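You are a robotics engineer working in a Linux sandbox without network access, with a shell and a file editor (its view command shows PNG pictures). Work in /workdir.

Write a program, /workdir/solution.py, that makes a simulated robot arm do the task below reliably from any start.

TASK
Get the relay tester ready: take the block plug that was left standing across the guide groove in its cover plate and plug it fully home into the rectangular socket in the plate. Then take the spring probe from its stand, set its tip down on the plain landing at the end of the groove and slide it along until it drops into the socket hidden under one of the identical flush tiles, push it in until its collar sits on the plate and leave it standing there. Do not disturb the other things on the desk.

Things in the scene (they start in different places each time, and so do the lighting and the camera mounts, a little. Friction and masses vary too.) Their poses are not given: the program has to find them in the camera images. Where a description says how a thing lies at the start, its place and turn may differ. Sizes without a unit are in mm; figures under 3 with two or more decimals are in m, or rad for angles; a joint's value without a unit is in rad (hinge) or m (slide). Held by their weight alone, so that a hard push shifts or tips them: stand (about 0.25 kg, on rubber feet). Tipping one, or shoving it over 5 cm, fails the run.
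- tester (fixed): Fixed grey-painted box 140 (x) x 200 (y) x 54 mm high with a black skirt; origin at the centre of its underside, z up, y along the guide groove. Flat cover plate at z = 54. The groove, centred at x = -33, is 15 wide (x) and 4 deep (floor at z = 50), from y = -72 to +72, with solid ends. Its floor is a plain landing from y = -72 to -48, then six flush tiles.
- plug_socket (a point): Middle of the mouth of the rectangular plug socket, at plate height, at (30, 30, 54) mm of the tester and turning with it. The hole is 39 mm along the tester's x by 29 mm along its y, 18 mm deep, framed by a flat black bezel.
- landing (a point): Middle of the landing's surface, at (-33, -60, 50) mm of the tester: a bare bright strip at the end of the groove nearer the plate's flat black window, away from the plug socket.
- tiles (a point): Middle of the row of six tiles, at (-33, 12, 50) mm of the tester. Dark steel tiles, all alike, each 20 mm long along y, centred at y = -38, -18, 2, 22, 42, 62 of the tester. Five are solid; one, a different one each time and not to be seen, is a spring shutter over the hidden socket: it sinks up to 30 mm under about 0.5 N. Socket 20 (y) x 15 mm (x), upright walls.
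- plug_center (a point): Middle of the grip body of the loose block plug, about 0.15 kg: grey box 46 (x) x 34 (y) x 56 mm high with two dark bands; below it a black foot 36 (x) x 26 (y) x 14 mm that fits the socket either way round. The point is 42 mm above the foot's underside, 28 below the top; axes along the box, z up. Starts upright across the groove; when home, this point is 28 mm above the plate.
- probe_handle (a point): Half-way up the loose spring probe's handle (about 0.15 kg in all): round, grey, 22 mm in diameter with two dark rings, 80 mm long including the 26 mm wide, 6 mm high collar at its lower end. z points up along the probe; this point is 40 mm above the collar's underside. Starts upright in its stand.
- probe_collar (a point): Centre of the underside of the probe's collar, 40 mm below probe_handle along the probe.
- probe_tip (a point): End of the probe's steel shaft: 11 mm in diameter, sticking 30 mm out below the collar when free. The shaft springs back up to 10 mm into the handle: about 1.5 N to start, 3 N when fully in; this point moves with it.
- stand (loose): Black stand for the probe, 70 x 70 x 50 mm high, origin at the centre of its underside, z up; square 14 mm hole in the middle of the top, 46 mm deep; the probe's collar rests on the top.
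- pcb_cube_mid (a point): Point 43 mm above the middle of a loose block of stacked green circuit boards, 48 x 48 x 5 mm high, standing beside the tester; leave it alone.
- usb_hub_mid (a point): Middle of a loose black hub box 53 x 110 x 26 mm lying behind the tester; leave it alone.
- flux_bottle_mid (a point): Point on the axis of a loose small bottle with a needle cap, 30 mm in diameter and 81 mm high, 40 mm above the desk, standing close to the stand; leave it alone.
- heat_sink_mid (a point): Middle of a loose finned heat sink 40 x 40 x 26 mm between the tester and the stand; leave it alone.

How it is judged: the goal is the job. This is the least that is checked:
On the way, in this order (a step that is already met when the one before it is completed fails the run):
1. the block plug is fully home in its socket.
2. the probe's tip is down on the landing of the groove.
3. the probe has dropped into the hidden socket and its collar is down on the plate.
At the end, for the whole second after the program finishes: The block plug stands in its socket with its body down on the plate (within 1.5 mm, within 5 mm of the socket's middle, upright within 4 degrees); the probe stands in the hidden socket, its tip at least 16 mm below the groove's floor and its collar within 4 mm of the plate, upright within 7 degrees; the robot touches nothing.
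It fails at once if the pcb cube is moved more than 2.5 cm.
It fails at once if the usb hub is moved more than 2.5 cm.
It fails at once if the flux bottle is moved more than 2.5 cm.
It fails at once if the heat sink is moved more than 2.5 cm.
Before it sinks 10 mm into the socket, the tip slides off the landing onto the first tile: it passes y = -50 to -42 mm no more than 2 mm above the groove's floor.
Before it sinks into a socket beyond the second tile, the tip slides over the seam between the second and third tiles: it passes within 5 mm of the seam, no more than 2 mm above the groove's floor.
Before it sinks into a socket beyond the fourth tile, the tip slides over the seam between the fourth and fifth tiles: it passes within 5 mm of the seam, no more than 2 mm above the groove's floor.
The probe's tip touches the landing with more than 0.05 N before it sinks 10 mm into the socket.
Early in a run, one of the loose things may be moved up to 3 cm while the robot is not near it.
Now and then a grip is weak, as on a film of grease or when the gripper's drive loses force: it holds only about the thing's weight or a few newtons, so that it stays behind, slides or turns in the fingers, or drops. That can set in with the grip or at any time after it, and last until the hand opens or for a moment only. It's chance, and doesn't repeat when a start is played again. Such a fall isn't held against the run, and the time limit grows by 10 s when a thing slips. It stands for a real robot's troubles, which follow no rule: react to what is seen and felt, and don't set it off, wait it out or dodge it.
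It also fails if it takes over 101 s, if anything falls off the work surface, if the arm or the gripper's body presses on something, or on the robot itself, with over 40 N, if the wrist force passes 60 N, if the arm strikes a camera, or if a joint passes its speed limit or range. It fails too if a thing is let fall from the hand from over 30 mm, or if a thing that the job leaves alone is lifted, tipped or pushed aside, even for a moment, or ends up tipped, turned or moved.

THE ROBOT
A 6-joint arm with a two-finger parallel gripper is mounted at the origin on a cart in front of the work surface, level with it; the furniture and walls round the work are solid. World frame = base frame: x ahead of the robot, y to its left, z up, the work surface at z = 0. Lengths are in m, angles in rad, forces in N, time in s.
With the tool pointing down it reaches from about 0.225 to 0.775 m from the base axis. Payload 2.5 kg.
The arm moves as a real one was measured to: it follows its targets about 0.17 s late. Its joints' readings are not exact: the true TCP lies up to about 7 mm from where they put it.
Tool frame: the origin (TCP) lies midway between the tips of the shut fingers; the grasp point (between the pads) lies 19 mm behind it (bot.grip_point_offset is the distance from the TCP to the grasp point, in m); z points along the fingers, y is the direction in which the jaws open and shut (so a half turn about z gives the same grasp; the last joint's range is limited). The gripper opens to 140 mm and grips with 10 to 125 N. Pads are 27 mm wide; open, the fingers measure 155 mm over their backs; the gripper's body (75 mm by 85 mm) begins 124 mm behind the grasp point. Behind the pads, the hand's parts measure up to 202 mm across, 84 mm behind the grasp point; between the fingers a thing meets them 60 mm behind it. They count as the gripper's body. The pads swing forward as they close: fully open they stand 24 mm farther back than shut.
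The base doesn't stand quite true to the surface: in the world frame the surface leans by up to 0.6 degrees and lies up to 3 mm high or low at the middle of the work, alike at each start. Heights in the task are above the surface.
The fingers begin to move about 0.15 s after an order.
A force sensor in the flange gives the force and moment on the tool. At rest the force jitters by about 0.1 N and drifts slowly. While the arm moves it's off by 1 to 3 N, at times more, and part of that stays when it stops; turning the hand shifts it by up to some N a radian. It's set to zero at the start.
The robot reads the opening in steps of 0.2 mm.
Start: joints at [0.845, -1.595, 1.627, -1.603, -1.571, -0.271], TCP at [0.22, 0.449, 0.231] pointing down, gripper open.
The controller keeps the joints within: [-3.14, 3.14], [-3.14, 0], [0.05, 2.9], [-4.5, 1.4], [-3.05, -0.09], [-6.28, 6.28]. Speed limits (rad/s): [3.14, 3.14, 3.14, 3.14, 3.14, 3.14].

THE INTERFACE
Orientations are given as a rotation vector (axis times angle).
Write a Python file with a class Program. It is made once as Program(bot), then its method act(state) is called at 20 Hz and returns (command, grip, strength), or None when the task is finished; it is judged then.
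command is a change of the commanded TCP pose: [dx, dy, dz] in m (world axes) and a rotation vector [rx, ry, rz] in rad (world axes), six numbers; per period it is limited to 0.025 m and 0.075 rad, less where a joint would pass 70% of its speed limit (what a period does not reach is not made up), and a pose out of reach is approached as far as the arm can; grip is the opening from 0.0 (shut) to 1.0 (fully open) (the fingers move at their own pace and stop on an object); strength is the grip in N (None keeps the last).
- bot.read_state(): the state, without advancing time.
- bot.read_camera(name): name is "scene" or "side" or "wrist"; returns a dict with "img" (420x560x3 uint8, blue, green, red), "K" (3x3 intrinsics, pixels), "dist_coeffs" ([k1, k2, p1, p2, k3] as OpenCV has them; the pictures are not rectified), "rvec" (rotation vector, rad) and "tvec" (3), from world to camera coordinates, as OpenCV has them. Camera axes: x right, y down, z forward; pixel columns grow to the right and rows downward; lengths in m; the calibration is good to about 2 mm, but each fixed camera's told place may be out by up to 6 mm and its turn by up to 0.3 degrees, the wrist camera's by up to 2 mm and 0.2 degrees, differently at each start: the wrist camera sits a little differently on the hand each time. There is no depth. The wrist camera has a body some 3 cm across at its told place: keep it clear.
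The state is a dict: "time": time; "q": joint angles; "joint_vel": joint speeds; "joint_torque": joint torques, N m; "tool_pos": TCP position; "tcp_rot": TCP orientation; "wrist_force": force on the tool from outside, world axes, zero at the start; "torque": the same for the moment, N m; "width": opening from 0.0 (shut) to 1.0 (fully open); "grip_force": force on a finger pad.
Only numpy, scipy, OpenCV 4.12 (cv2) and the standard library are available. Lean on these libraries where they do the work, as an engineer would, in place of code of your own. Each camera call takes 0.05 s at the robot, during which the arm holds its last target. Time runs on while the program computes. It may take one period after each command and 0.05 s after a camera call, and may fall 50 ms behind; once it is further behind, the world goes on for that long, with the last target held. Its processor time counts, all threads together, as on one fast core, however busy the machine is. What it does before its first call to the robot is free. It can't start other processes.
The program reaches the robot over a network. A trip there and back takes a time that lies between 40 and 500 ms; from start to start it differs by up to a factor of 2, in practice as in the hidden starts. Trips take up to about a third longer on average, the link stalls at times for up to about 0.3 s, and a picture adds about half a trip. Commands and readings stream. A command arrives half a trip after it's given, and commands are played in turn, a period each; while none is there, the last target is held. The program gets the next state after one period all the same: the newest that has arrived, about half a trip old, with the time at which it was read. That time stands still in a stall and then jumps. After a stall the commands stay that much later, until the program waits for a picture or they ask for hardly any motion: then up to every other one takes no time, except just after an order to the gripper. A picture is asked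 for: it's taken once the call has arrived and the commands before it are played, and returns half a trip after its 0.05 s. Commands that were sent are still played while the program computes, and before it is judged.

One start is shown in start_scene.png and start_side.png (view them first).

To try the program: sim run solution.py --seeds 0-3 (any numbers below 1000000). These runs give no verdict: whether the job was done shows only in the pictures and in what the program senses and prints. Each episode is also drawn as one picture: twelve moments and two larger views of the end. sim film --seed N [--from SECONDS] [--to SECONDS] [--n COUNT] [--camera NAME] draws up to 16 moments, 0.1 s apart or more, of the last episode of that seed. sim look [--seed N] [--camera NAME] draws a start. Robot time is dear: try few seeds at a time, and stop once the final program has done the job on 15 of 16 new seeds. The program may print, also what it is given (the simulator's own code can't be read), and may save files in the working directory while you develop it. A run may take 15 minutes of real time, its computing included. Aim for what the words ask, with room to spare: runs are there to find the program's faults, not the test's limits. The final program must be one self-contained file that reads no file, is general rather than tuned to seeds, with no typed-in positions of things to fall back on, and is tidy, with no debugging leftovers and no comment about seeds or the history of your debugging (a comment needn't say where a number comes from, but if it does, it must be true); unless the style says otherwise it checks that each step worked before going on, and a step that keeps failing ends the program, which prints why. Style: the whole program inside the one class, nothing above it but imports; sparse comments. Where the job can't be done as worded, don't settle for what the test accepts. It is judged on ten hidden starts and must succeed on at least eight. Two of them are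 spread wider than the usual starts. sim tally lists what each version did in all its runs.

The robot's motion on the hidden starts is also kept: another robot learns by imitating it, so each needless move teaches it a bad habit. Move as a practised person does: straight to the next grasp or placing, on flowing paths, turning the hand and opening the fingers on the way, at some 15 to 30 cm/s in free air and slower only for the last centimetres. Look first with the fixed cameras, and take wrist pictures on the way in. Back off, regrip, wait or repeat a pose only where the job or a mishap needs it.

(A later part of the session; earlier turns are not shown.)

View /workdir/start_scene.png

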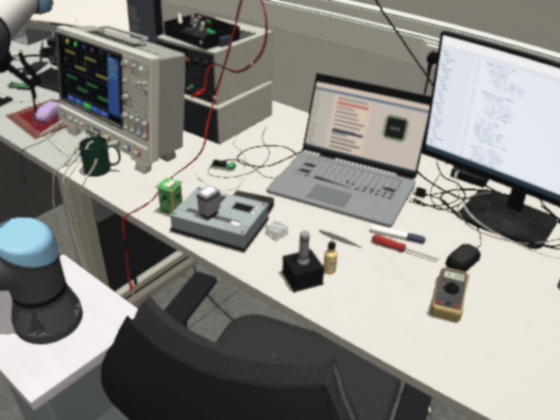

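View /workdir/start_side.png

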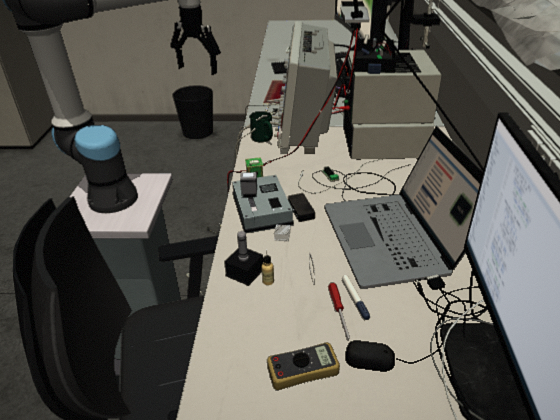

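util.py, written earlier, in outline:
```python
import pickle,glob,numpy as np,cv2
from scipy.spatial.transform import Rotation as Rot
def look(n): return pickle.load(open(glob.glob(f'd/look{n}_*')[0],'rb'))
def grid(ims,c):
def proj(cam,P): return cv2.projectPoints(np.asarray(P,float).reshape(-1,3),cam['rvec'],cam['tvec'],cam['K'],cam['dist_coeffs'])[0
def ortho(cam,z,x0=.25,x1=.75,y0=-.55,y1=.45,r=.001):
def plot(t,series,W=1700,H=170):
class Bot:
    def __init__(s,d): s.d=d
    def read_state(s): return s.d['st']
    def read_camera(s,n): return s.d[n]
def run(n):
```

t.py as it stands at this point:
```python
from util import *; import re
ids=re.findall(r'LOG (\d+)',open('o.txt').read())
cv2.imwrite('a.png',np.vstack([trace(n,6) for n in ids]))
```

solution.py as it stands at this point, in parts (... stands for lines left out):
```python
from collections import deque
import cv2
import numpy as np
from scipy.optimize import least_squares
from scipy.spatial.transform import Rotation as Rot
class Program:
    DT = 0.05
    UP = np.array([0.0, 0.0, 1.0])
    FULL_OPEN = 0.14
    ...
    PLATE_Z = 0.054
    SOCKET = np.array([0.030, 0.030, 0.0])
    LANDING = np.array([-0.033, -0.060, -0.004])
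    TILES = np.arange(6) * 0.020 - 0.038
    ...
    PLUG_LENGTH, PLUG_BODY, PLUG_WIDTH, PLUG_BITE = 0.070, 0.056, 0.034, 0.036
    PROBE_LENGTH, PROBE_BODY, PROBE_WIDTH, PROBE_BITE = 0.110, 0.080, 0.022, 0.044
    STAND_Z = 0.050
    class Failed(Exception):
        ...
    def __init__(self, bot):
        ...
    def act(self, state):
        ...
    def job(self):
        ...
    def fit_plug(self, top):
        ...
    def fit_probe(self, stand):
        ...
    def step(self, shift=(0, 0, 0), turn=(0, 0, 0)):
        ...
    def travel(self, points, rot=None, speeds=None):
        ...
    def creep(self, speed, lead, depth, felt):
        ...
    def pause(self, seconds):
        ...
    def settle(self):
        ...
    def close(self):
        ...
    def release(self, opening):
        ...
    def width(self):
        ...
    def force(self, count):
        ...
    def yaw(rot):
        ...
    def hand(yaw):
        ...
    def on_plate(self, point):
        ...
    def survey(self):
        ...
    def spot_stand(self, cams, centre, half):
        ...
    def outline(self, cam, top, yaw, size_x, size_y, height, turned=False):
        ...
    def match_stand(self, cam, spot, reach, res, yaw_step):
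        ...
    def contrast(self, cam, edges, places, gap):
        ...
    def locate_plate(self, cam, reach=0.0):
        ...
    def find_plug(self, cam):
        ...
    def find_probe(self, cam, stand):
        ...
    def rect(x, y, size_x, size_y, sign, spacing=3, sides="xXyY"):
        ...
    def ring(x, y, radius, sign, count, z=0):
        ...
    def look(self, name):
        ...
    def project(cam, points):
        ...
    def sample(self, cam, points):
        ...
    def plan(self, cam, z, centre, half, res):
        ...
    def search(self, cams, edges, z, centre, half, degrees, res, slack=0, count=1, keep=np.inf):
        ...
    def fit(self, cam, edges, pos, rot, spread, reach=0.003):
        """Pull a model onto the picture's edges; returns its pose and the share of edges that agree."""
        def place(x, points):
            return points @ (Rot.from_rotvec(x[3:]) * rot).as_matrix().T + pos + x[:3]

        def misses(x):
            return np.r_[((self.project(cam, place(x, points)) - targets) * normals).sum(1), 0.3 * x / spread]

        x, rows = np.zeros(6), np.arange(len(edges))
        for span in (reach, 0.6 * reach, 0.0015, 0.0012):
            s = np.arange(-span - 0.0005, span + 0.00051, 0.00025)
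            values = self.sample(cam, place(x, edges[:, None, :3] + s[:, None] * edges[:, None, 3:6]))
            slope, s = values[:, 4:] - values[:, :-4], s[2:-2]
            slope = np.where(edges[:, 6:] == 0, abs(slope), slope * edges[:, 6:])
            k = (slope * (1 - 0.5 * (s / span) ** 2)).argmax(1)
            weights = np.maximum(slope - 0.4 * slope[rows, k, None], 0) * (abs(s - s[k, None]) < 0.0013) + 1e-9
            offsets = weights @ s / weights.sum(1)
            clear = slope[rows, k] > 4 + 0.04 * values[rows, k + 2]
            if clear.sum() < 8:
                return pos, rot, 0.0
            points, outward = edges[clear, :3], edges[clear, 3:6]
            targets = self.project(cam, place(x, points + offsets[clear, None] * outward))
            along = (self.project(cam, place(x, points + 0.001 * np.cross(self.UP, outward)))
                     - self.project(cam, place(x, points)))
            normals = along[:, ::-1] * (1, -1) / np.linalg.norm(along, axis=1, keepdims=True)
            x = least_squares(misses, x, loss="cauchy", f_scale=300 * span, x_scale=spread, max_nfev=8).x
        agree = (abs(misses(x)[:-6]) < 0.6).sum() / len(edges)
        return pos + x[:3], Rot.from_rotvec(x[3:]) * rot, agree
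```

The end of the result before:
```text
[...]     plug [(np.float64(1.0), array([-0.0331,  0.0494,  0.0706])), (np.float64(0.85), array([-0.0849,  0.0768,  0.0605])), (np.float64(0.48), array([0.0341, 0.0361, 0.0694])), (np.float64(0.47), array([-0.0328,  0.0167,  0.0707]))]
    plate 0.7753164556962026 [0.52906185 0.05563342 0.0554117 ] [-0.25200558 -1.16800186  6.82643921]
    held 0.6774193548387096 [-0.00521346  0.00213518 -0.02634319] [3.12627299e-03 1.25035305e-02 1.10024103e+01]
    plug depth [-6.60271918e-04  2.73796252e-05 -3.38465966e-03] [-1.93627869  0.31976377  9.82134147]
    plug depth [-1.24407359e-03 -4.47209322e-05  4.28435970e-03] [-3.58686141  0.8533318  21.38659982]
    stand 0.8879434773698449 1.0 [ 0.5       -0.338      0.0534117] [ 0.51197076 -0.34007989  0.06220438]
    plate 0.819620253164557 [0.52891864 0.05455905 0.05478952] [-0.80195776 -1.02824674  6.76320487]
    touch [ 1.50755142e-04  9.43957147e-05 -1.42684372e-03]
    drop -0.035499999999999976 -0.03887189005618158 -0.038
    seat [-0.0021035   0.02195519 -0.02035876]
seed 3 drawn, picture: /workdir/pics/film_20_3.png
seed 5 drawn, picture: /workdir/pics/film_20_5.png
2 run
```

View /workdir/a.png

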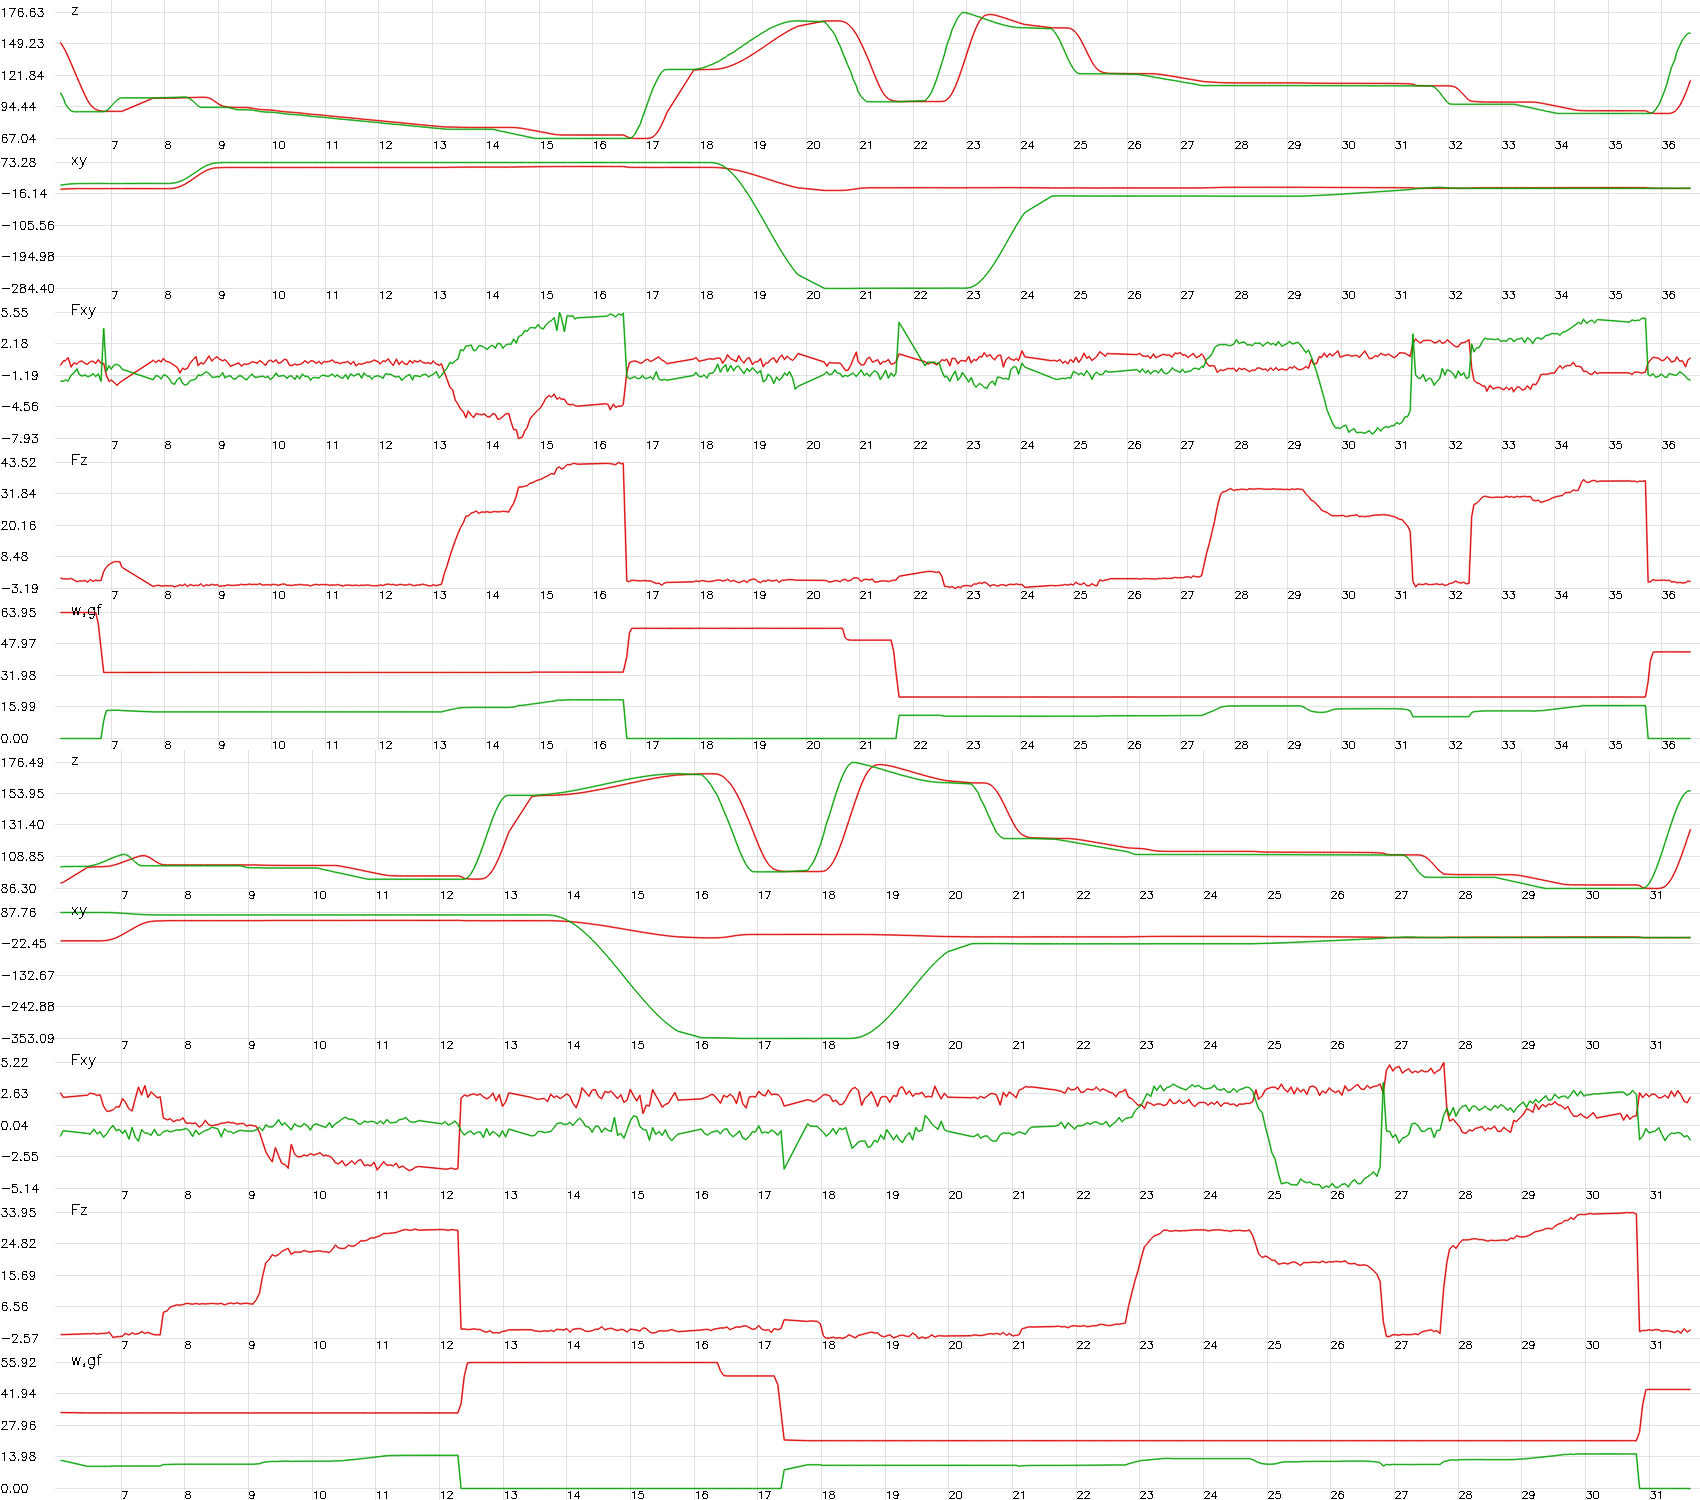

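```bash
cd /workdir; cat > t.py <<'E'
from util import *
ims=[]
for n in (1481,1482):
    L,P=run(n); ims+=[cv2.resize(p['img'][90:330,160:400],None,fx=2,fy=2,interpolation=cv2.INTER_CUBIC) for p in P[3:11]]
cv2.imwrite('b.png',grid(ims,4)); cv2.imwrite('a.png',trace(1481,3,13))
E
python3 t.py
```

View /workdir/b.png

View /workdir/a.png

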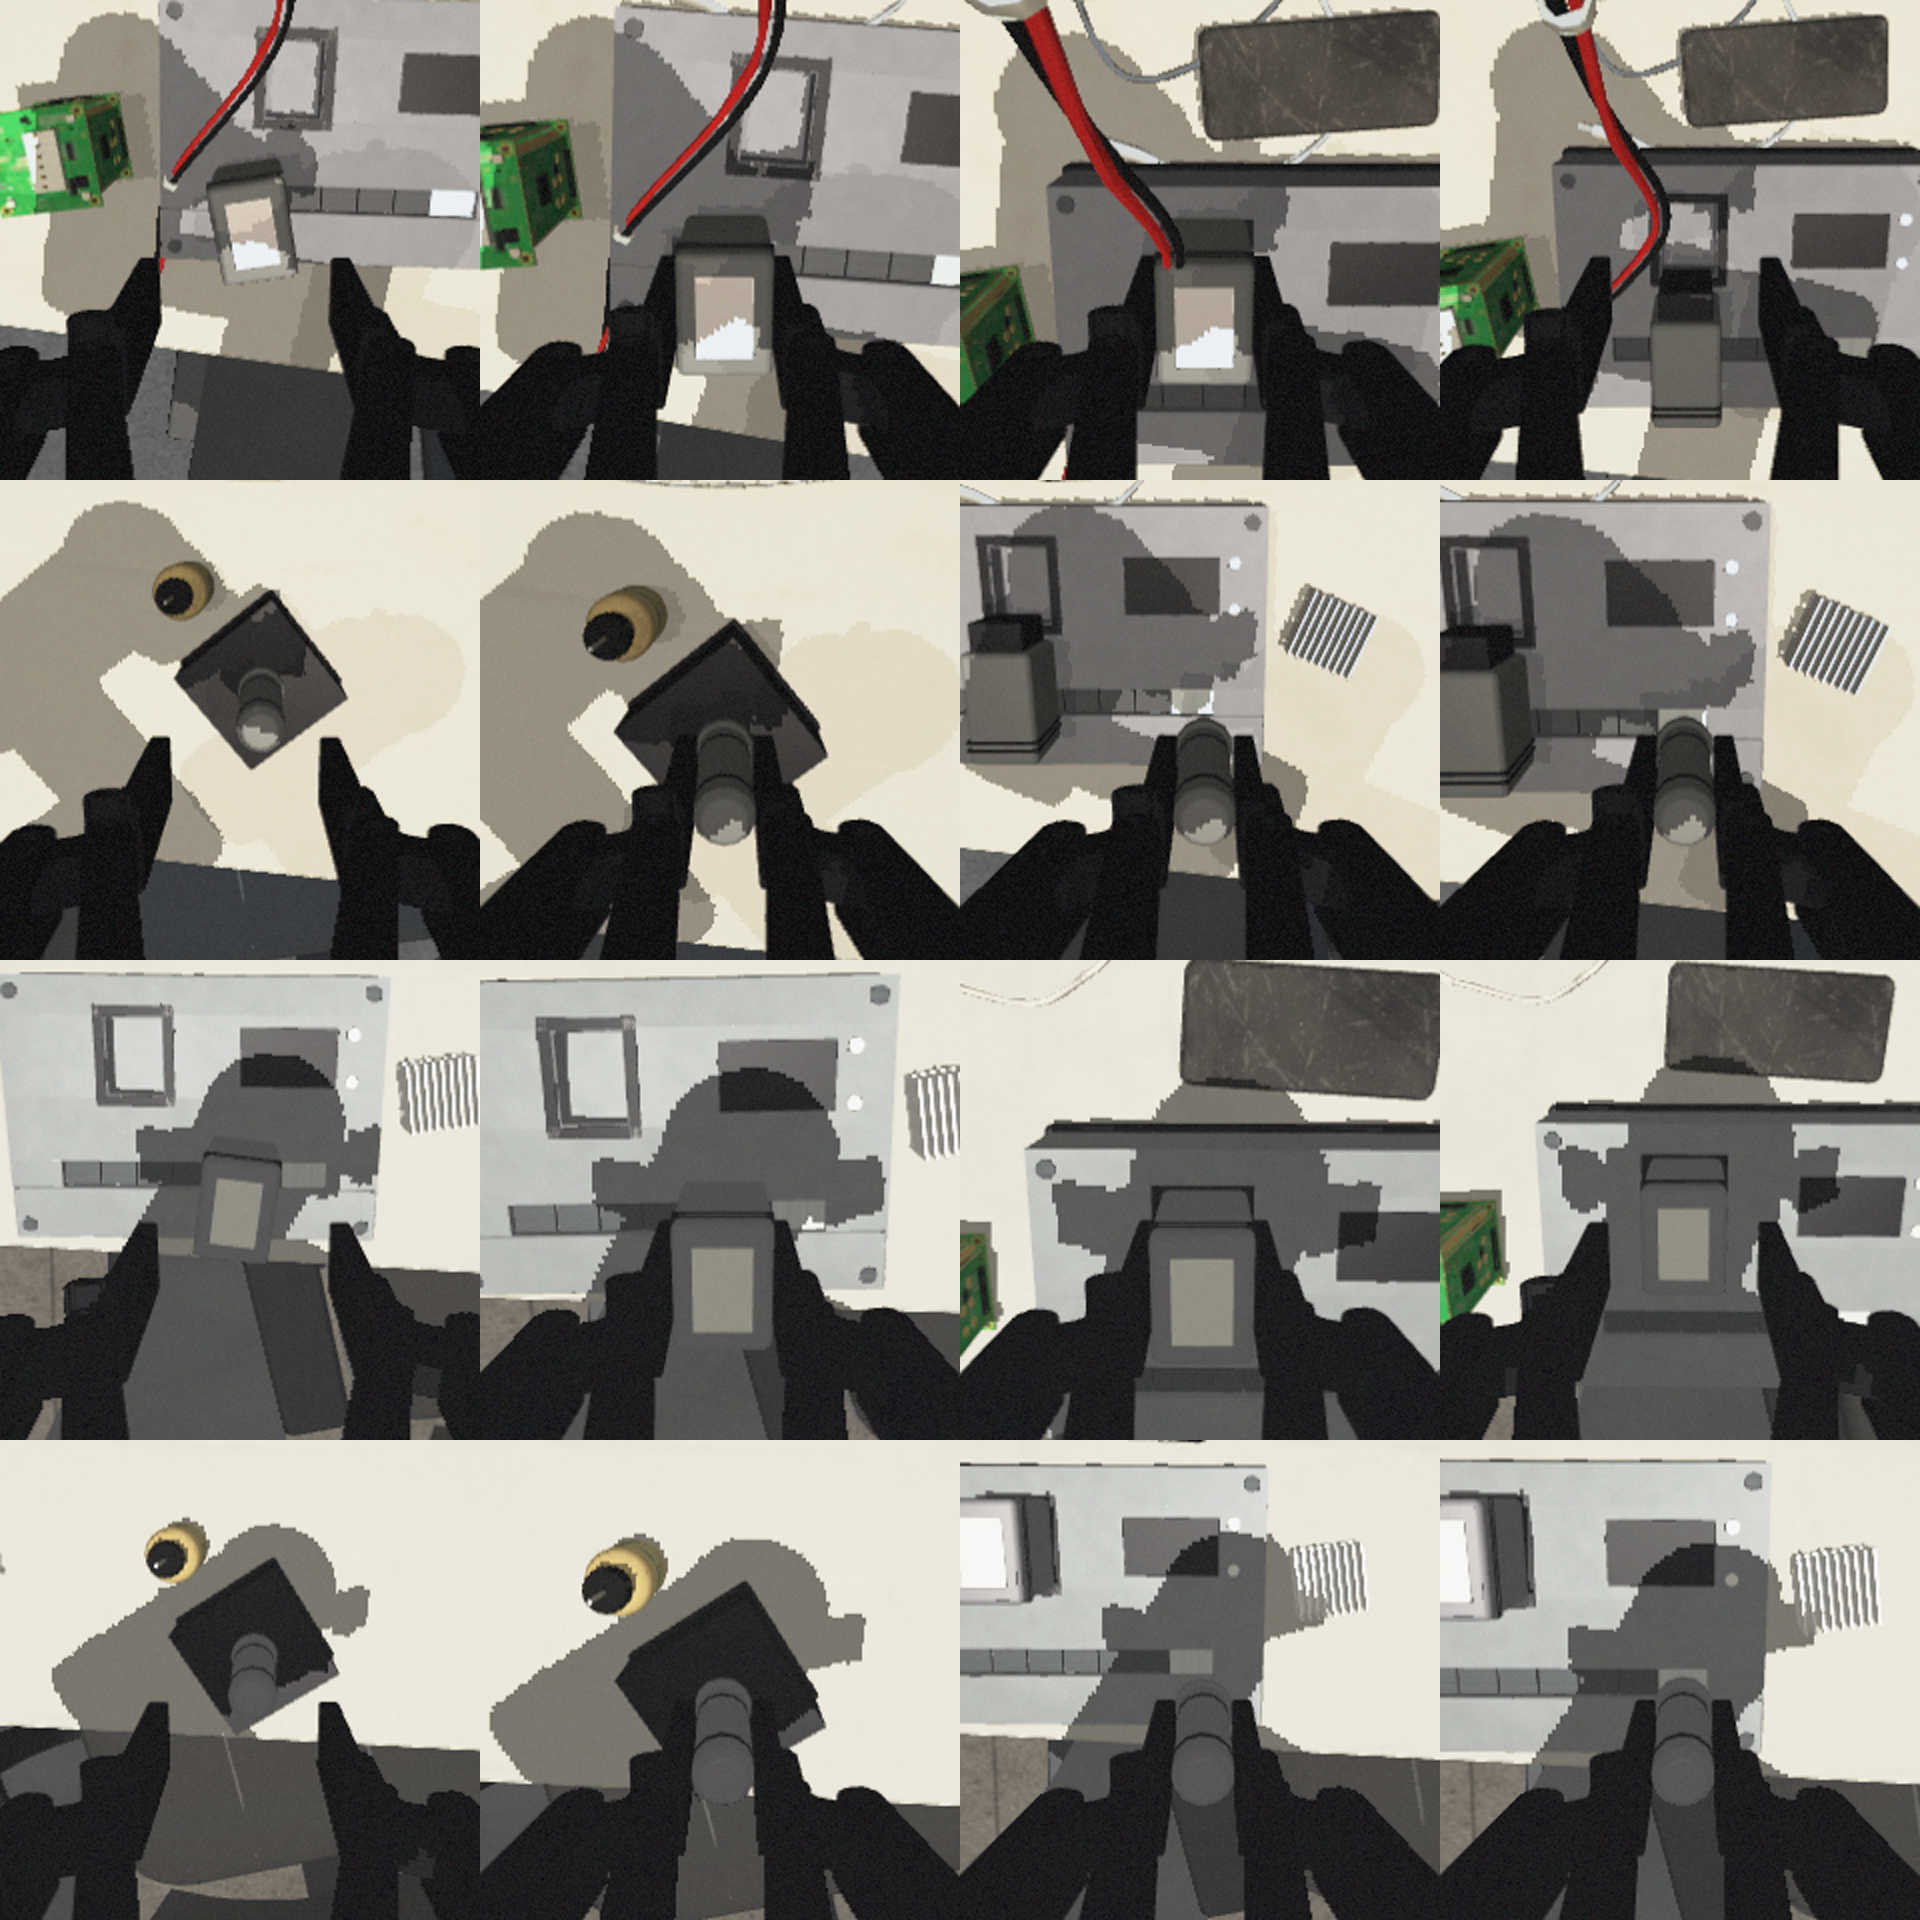

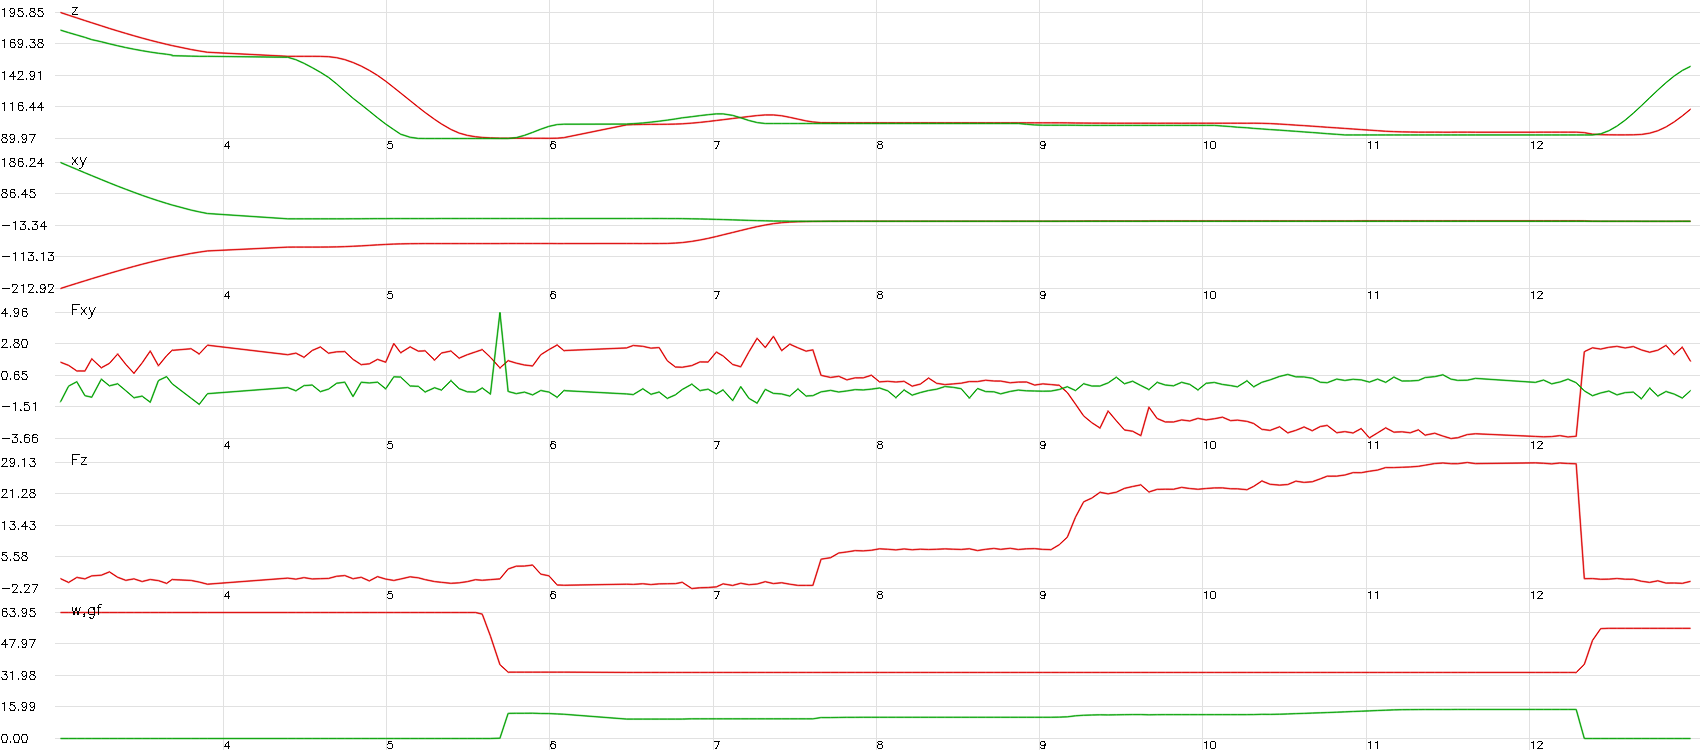

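```bash
cd /workdir; python3 - <<'E'
s=open('solution.py').read()
s=s.replace('''            return np.r_[((self.project(cam, place(x, points)) - targets) * normals).sum(1), 0.3 * x / spread]
''','''            return ((self.project(cam, place(x, points)) - targets) * normals).sum(1)

        def costs(x):
            return np.r_[300 * span * np.arctan(misses(x) / (300 * span)), 0.5 * x / spread]
''').replace('least_squares(misses, x, loss="cauchy", f_scale=300 * span, x_scale','least_squares(costs, x, x_scale').replace("misses(x)[:-6]","misses(x)")
open('solution.py','w').write(s)
E
cat >> util.py <<'E'
def load(n):
    from solution import Program
    L,P=run(n); b=Bot({'st':L[0][0]}); S=Program(b); S.mount=None; C=[]
    for p in P:
        b.d[p['name']]=p; C.append(S.look(p['name']))
    return S,L,C
E
cat > t.py <<'E'
from util import *
ims=[]
for n,ks in ((1393,(6,7)),(1394,(6,7)),(1481,(7,8)),(1482,(7,8))):
    S,L,C=load(n)
    pp,pr=C[ks[0]]['plate']; st=C[ks[1]]['tcp'].copy(); nz=pr.apply([0,0,1]); st[2]=pp[2]-((st-pp)[:2]@nz[:2])-.004
    for k in ks:
        c=C[k]; sc,spot,yaw=S.match_stand(c,st,.012,.002,5)
        M=S.outline(c,spot,yaw,70,70,.05)
        p,r,s=S.fit(c,M,spot,Rot.from_euler('z',yaw),[.01,.01,1e-5,1e-5,1e-5,.1],.004)
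        col=S.ring(0,0,13,-1,48,6); col=col[col[:,3:6]@Rot.from_euler('z',S.yaw(c['hand'])).apply([1,0,0])>.3]
        q,_,s2=S.fit(c,col,p,Rot.identity(),[.01,.01,1e-5,1e-5,1e-5,1e-5],.003)
        print(n,k,p,s,q-p,s2)
        zs=np.arange(.085,0,-.0002); an=S.yaw(c['hand'])+np.linspace(-1.5,1.5,150)
        pts=q+np.stack(np.broadcast_arrays(.011*np.cos(an),.011*np.sin(an),zs[:,None]),-1)
        im=S.sample(c,pts); prof=im[:,45:105].mean(1); d=cv2.GaussianBlur(prof,(0,0),25).ravel()-prof
        print('   rings',[round(zs[lo+d[lo:hi].argmax()]*1000,1) for lo,hi in((50,200),(220,370))])
        ims.append(cv2.resize(np.uint8(np.clip(im*2,0,255)),(240,480)))
        X,Y=np.meshgrid(np.linspace(.06,-.06,480),np.linspace(.06,-.06,480),indexing='ij')
        im=np.uint8(255*(S.sample(c,r.apply(np.stack([X,Y,0*X],-1).reshape(-1,3)).reshape(480,480,3)+p)/255)**.5); im[[100,380],::4]=255; im[::4,[100,380]]=255
        ims[-1]=np.hstack([ims[-1],im])
cv2.imwrite('a.png',grid(ims,2))
E
python3 t.py
```

View /workdir/a.png

```text
1393 6 [ 0.5112 -0.261   0.054 ] 0.5357142857142857 [-0.0002  0.0002 -0.    ] 1.0
   rings [np.float64(70.0), np.float64(21.8)]
1393 7 [ 0.5137 -0.2602  0.054 ] 0.5892857142857143 [-0.0018 -0.0012 -0.    ] 1.0
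   rings [np.float64(69.8), np.float64(23.6)]
1394 6 [ 0.5126 -0.347   0.056 ] 0.8571428571428571 [-0.0019  0.0003 -0.    ] 1.0
   rings [np.float64(69.4), np.float64(20.2)]
1394 7 [ 0.5128 -0.3464  0.056 ] 0.5714285714285714 [-0.0023 -0.0021 -0.    ] 0.8947368421052632
   rings [np.float64(68.2), np.float64(20.8)]
1481 7 [ 0.5082 -0.3407  0.0518] 0.625 [-0.0004  0.0002 -0.    ] 0.8421052631578947
   rings [np.float64(67.4), np.float64(19.0)]
1481 8 [ 0.5113 -0.3409  0.0518] 0.5535714285714286 [-0.0031 -0.0006 -0.    ] 1.0
   rings [np.float64(67.8), np.float64(20.8)]
1482 7 [ 0.4338 -0.3613  0.055 ] 0.6607142857142857 [ 0.      0.0001 -0.    ] 1.0
   rings [np.float64(70.8), np.float64(24.0)]
1482 8 [ 0.4361 -0.3622  0.055 ] 0.5178571428571429 [-0.0017  0.0003 -0.    ] 1.0
   rings [np.float64(69.6), np.float64(23.4)]
```

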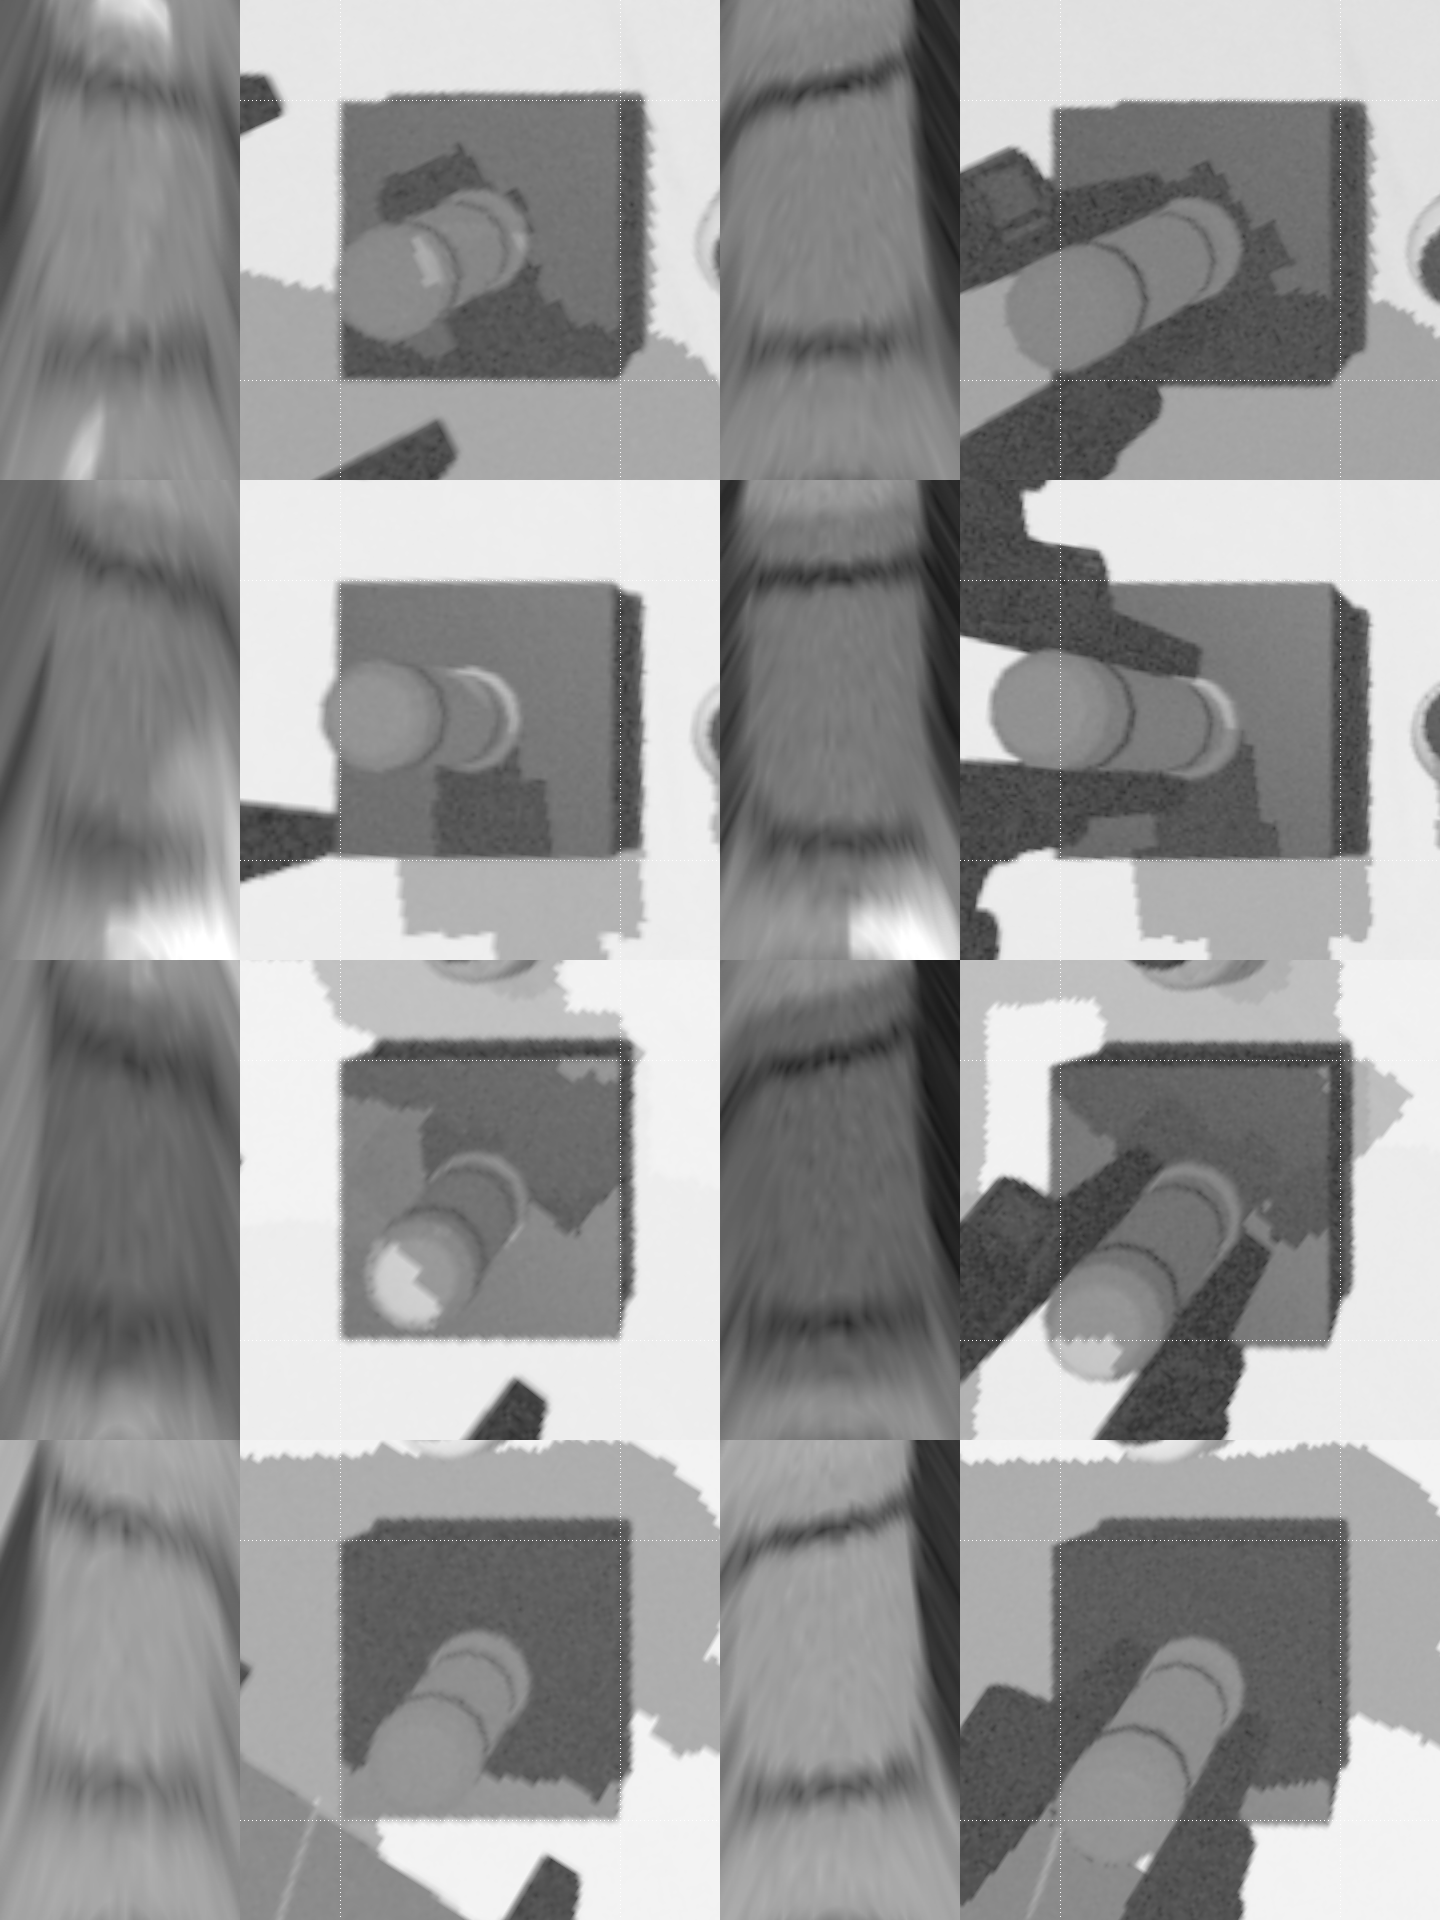

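```bash
cd /workdir; cat > t.py <<'E'
from util import *
for n,ks in ((1393,(6,7)),(1394,(6,7)),(1481,(7,8)),(1482,(7,8))):
    S,L,C=load(n)
    pp,pr=C[ks[0]]['plate']; st=C[ks[1]]['tcp'].copy(); nz=pr.apply([0,0,1]); st[2]=pp[2]-((st-pp)[:2]@nz[:2])-.004
    tilt=Rot.from_rotvec(np.cross([0,0,1],nz))
    for k in ks:
      c=C[k]; sc,spot,yaw=S.match_stand(c,st,.012,.002,5)
      for fl in (.001,.002,.003):
        M=S.outline(c,spot,yaw,70,70,.05); f=M[:,2]<0; M[f,:3]+=fl*M[f,3:6]
        p,r,s=S.fit(c,M,spot,tilt*Rot.from_euler('z',yaw),[.01,.01,.02,1e-5,1e-5,.1],.004)
        print(n,k,fl,p,'%.2f dz %.1f'%(s,(p-st)[2]*1000),end=' ')
        zs=np.arange(.085,0,-.0002); an=S.yaw(c['hand'])+np.linspace(-1.5,1.5,150)
        p,r,s=S.fit(c,M,spot,tilt*Rot.from_euler('z',yaw),[.01,.01,.0002,1e-5,1e-5,.1],.004)
        pts=p+np.stack(np.broadcast_arrays(.011*np.cos(an),.011*np.sin(an),zs[:,None]),-1)@tilt.as_matrix().T
        im=S.sample(c,pts); prof=im[:,55:95].mean(1); d=cv2.GaussianBlur(prof,(0,0),25).ravel()-prof
        print(p,'%.2f'%s,'   rings',[float(round(zs[lo+d[lo:hi].argmax()]*1000,1)) for lo,hi in((50,200),(220,390))])
E
python3 t.py
```

```text
1393 6 0.001 [ 0.5117 -0.2607  0.0566] 1.00 dz 2.6 [ 0.5111 -0.2609  0.0541] 0.98    rings [64.8, 20.0]
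1393 6 0.002 [ 0.5101 -0.2612  0.0523] 1.00 dz -1.7 [ 0.5106 -0.2611  0.0539] 1.00    rings [63.2, 18.2]
1393 6 0.003 [ 0.5084 -0.2617  0.0475] 0.98 dz -6.5 [ 0.5106 -0.2611  0.0539] 0.66    rings [63.2, 18.2]
1393 7 0.001 [ 0.5118 -0.2608  0.0559] 0.77 dz 1.9 [ 0.5113 -0.2608  0.0541] 0.77    rings [64.8, 20.4]
1393 7 0.002 [ 0.5101 -0.2611  0.0524] 0.77 dz -1.6 [ 0.5105 -0.2611  0.0539] 0.71    rings [62.8, 18.0]
1393 7 0.003 [ 0.5083 -0.2615  0.0489] 0.79 dz -5.1 [ 0.5099 -0.2621  0.054 ] 0.54    rings [61.0, 16.0]
1394 6 0.001 [ 0.5106 -0.3467  0.0539] 0.91 dz -2.1 [ 0.511  -0.3468  0.0559] 0.91    rings [65.6, 19.8]
1394 6 0.002 [ 0.5098 -0.3466  0.0526] 0.91 dz -3.4 [ 0.5101 -0.3466  0.0559] 0.89    rings [62.0, 15.8]
1394 6 0.003 [ 0.5087 -0.3465  0.0529] 0.84 dz -3.1 [ 0.509  -0.3465  0.0559] 0.80    rings [58.4, 11.4]
1394 7 0.001 [ 0.5106 -0.3462  0.0539] 0.71 dz -2.2 [ 0.511  -0.3462  0.0559] 0.68    rings [64.4, 19.0]
1394 7 0.002 [ 0.5096 -0.3461  0.0539] 0.73 dz -2.1 [ 0.5099 -0.346   0.056 ] 0.71    rings [62.4, 15.8]
1394 7 0.003 [ 0.5086 -0.3459  0.0541] 0.77 dz -2.0 [ 0.509  -0.3459  0.0559] 0.68    rings [60.2, 12.8]
1481 7 0.001 [ 0.5092 -0.3408  0.0554] 1.00 dz 3.6 [ 0.5081 -0.3407  0.0519] 0.95    rings [63.0, 18.0]
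1481 7 0.002 [ 0.5074 -0.3409  0.0508] 1.00 dz -1.0 [ 0.5077 -0.3409  0.0518] 1.00    rings [61.4, 16.2]
1481 7 0.003 [ 0.5058 -0.3411  0.0464] 1.00 dz -5.4 [ 0.5076 -0.3407  0.0517] 0.70    rings [61.2, 16.0]
1481 8 0.001 [ 0.5092 -0.3407  0.0548] 0.73 dz 3.0 [ 0.5088 -0.3408  0.0519] 0.62    rings [66.0, 21.6]
1481 8 0.002 [ 0.5075 -0.3408  0.0513] 0.71 dz -0.5 [ 0.5075 -0.3408  0.0518] 0.73    rings [63.0, 17.8]
1481 8 0.003 [ 0.5055 -0.3408  0.0476] 0.75 dz -4.2 [ 0.5061 -0.3409  0.0518] 0.59    rings [59.6, 13.6]
1482 7 0.001 [ 0.434  -0.3614  0.0565] 1.00 dz 1.5 [ 0.4336 -0.3614  0.0551] 1.00    rings [65.0, 20.8]
1482 7 0.002 [ 0.4322 -0.3614  0.0518] 1.00 dz -3.2 [ 0.4331 -0.3613  0.0549] 0.98    rings [63.2, 18.8]
1482 7 0.003 [ 0.4304 -0.3613  0.0474] 1.00 dz -7.6 [ 0.4332 -0.3612  0.055 ] 0.52    rings [63.8, 19.4]
1482 8 0.001 [ 0.4342 -0.3615  0.0566] 0.79 dz 1.6 [ 0.4339 -0.3614  0.0551] 0.73    rings [65.0, 20.4]
1482 8 0.002 [ 0.4324 -0.3614  0.0532] 0.79 dz -1.8 [ 0.4327 -0.3615  0.055 ] 0.71    rings [62.2, 17.2]
1482 8 0.003 [ 0.4306 -0.3613  0.0497] 0.79 dz -5.3 [ 0.4312 -0.3611  0.055 ] 0.52    rings [58.6, 12.6]
```

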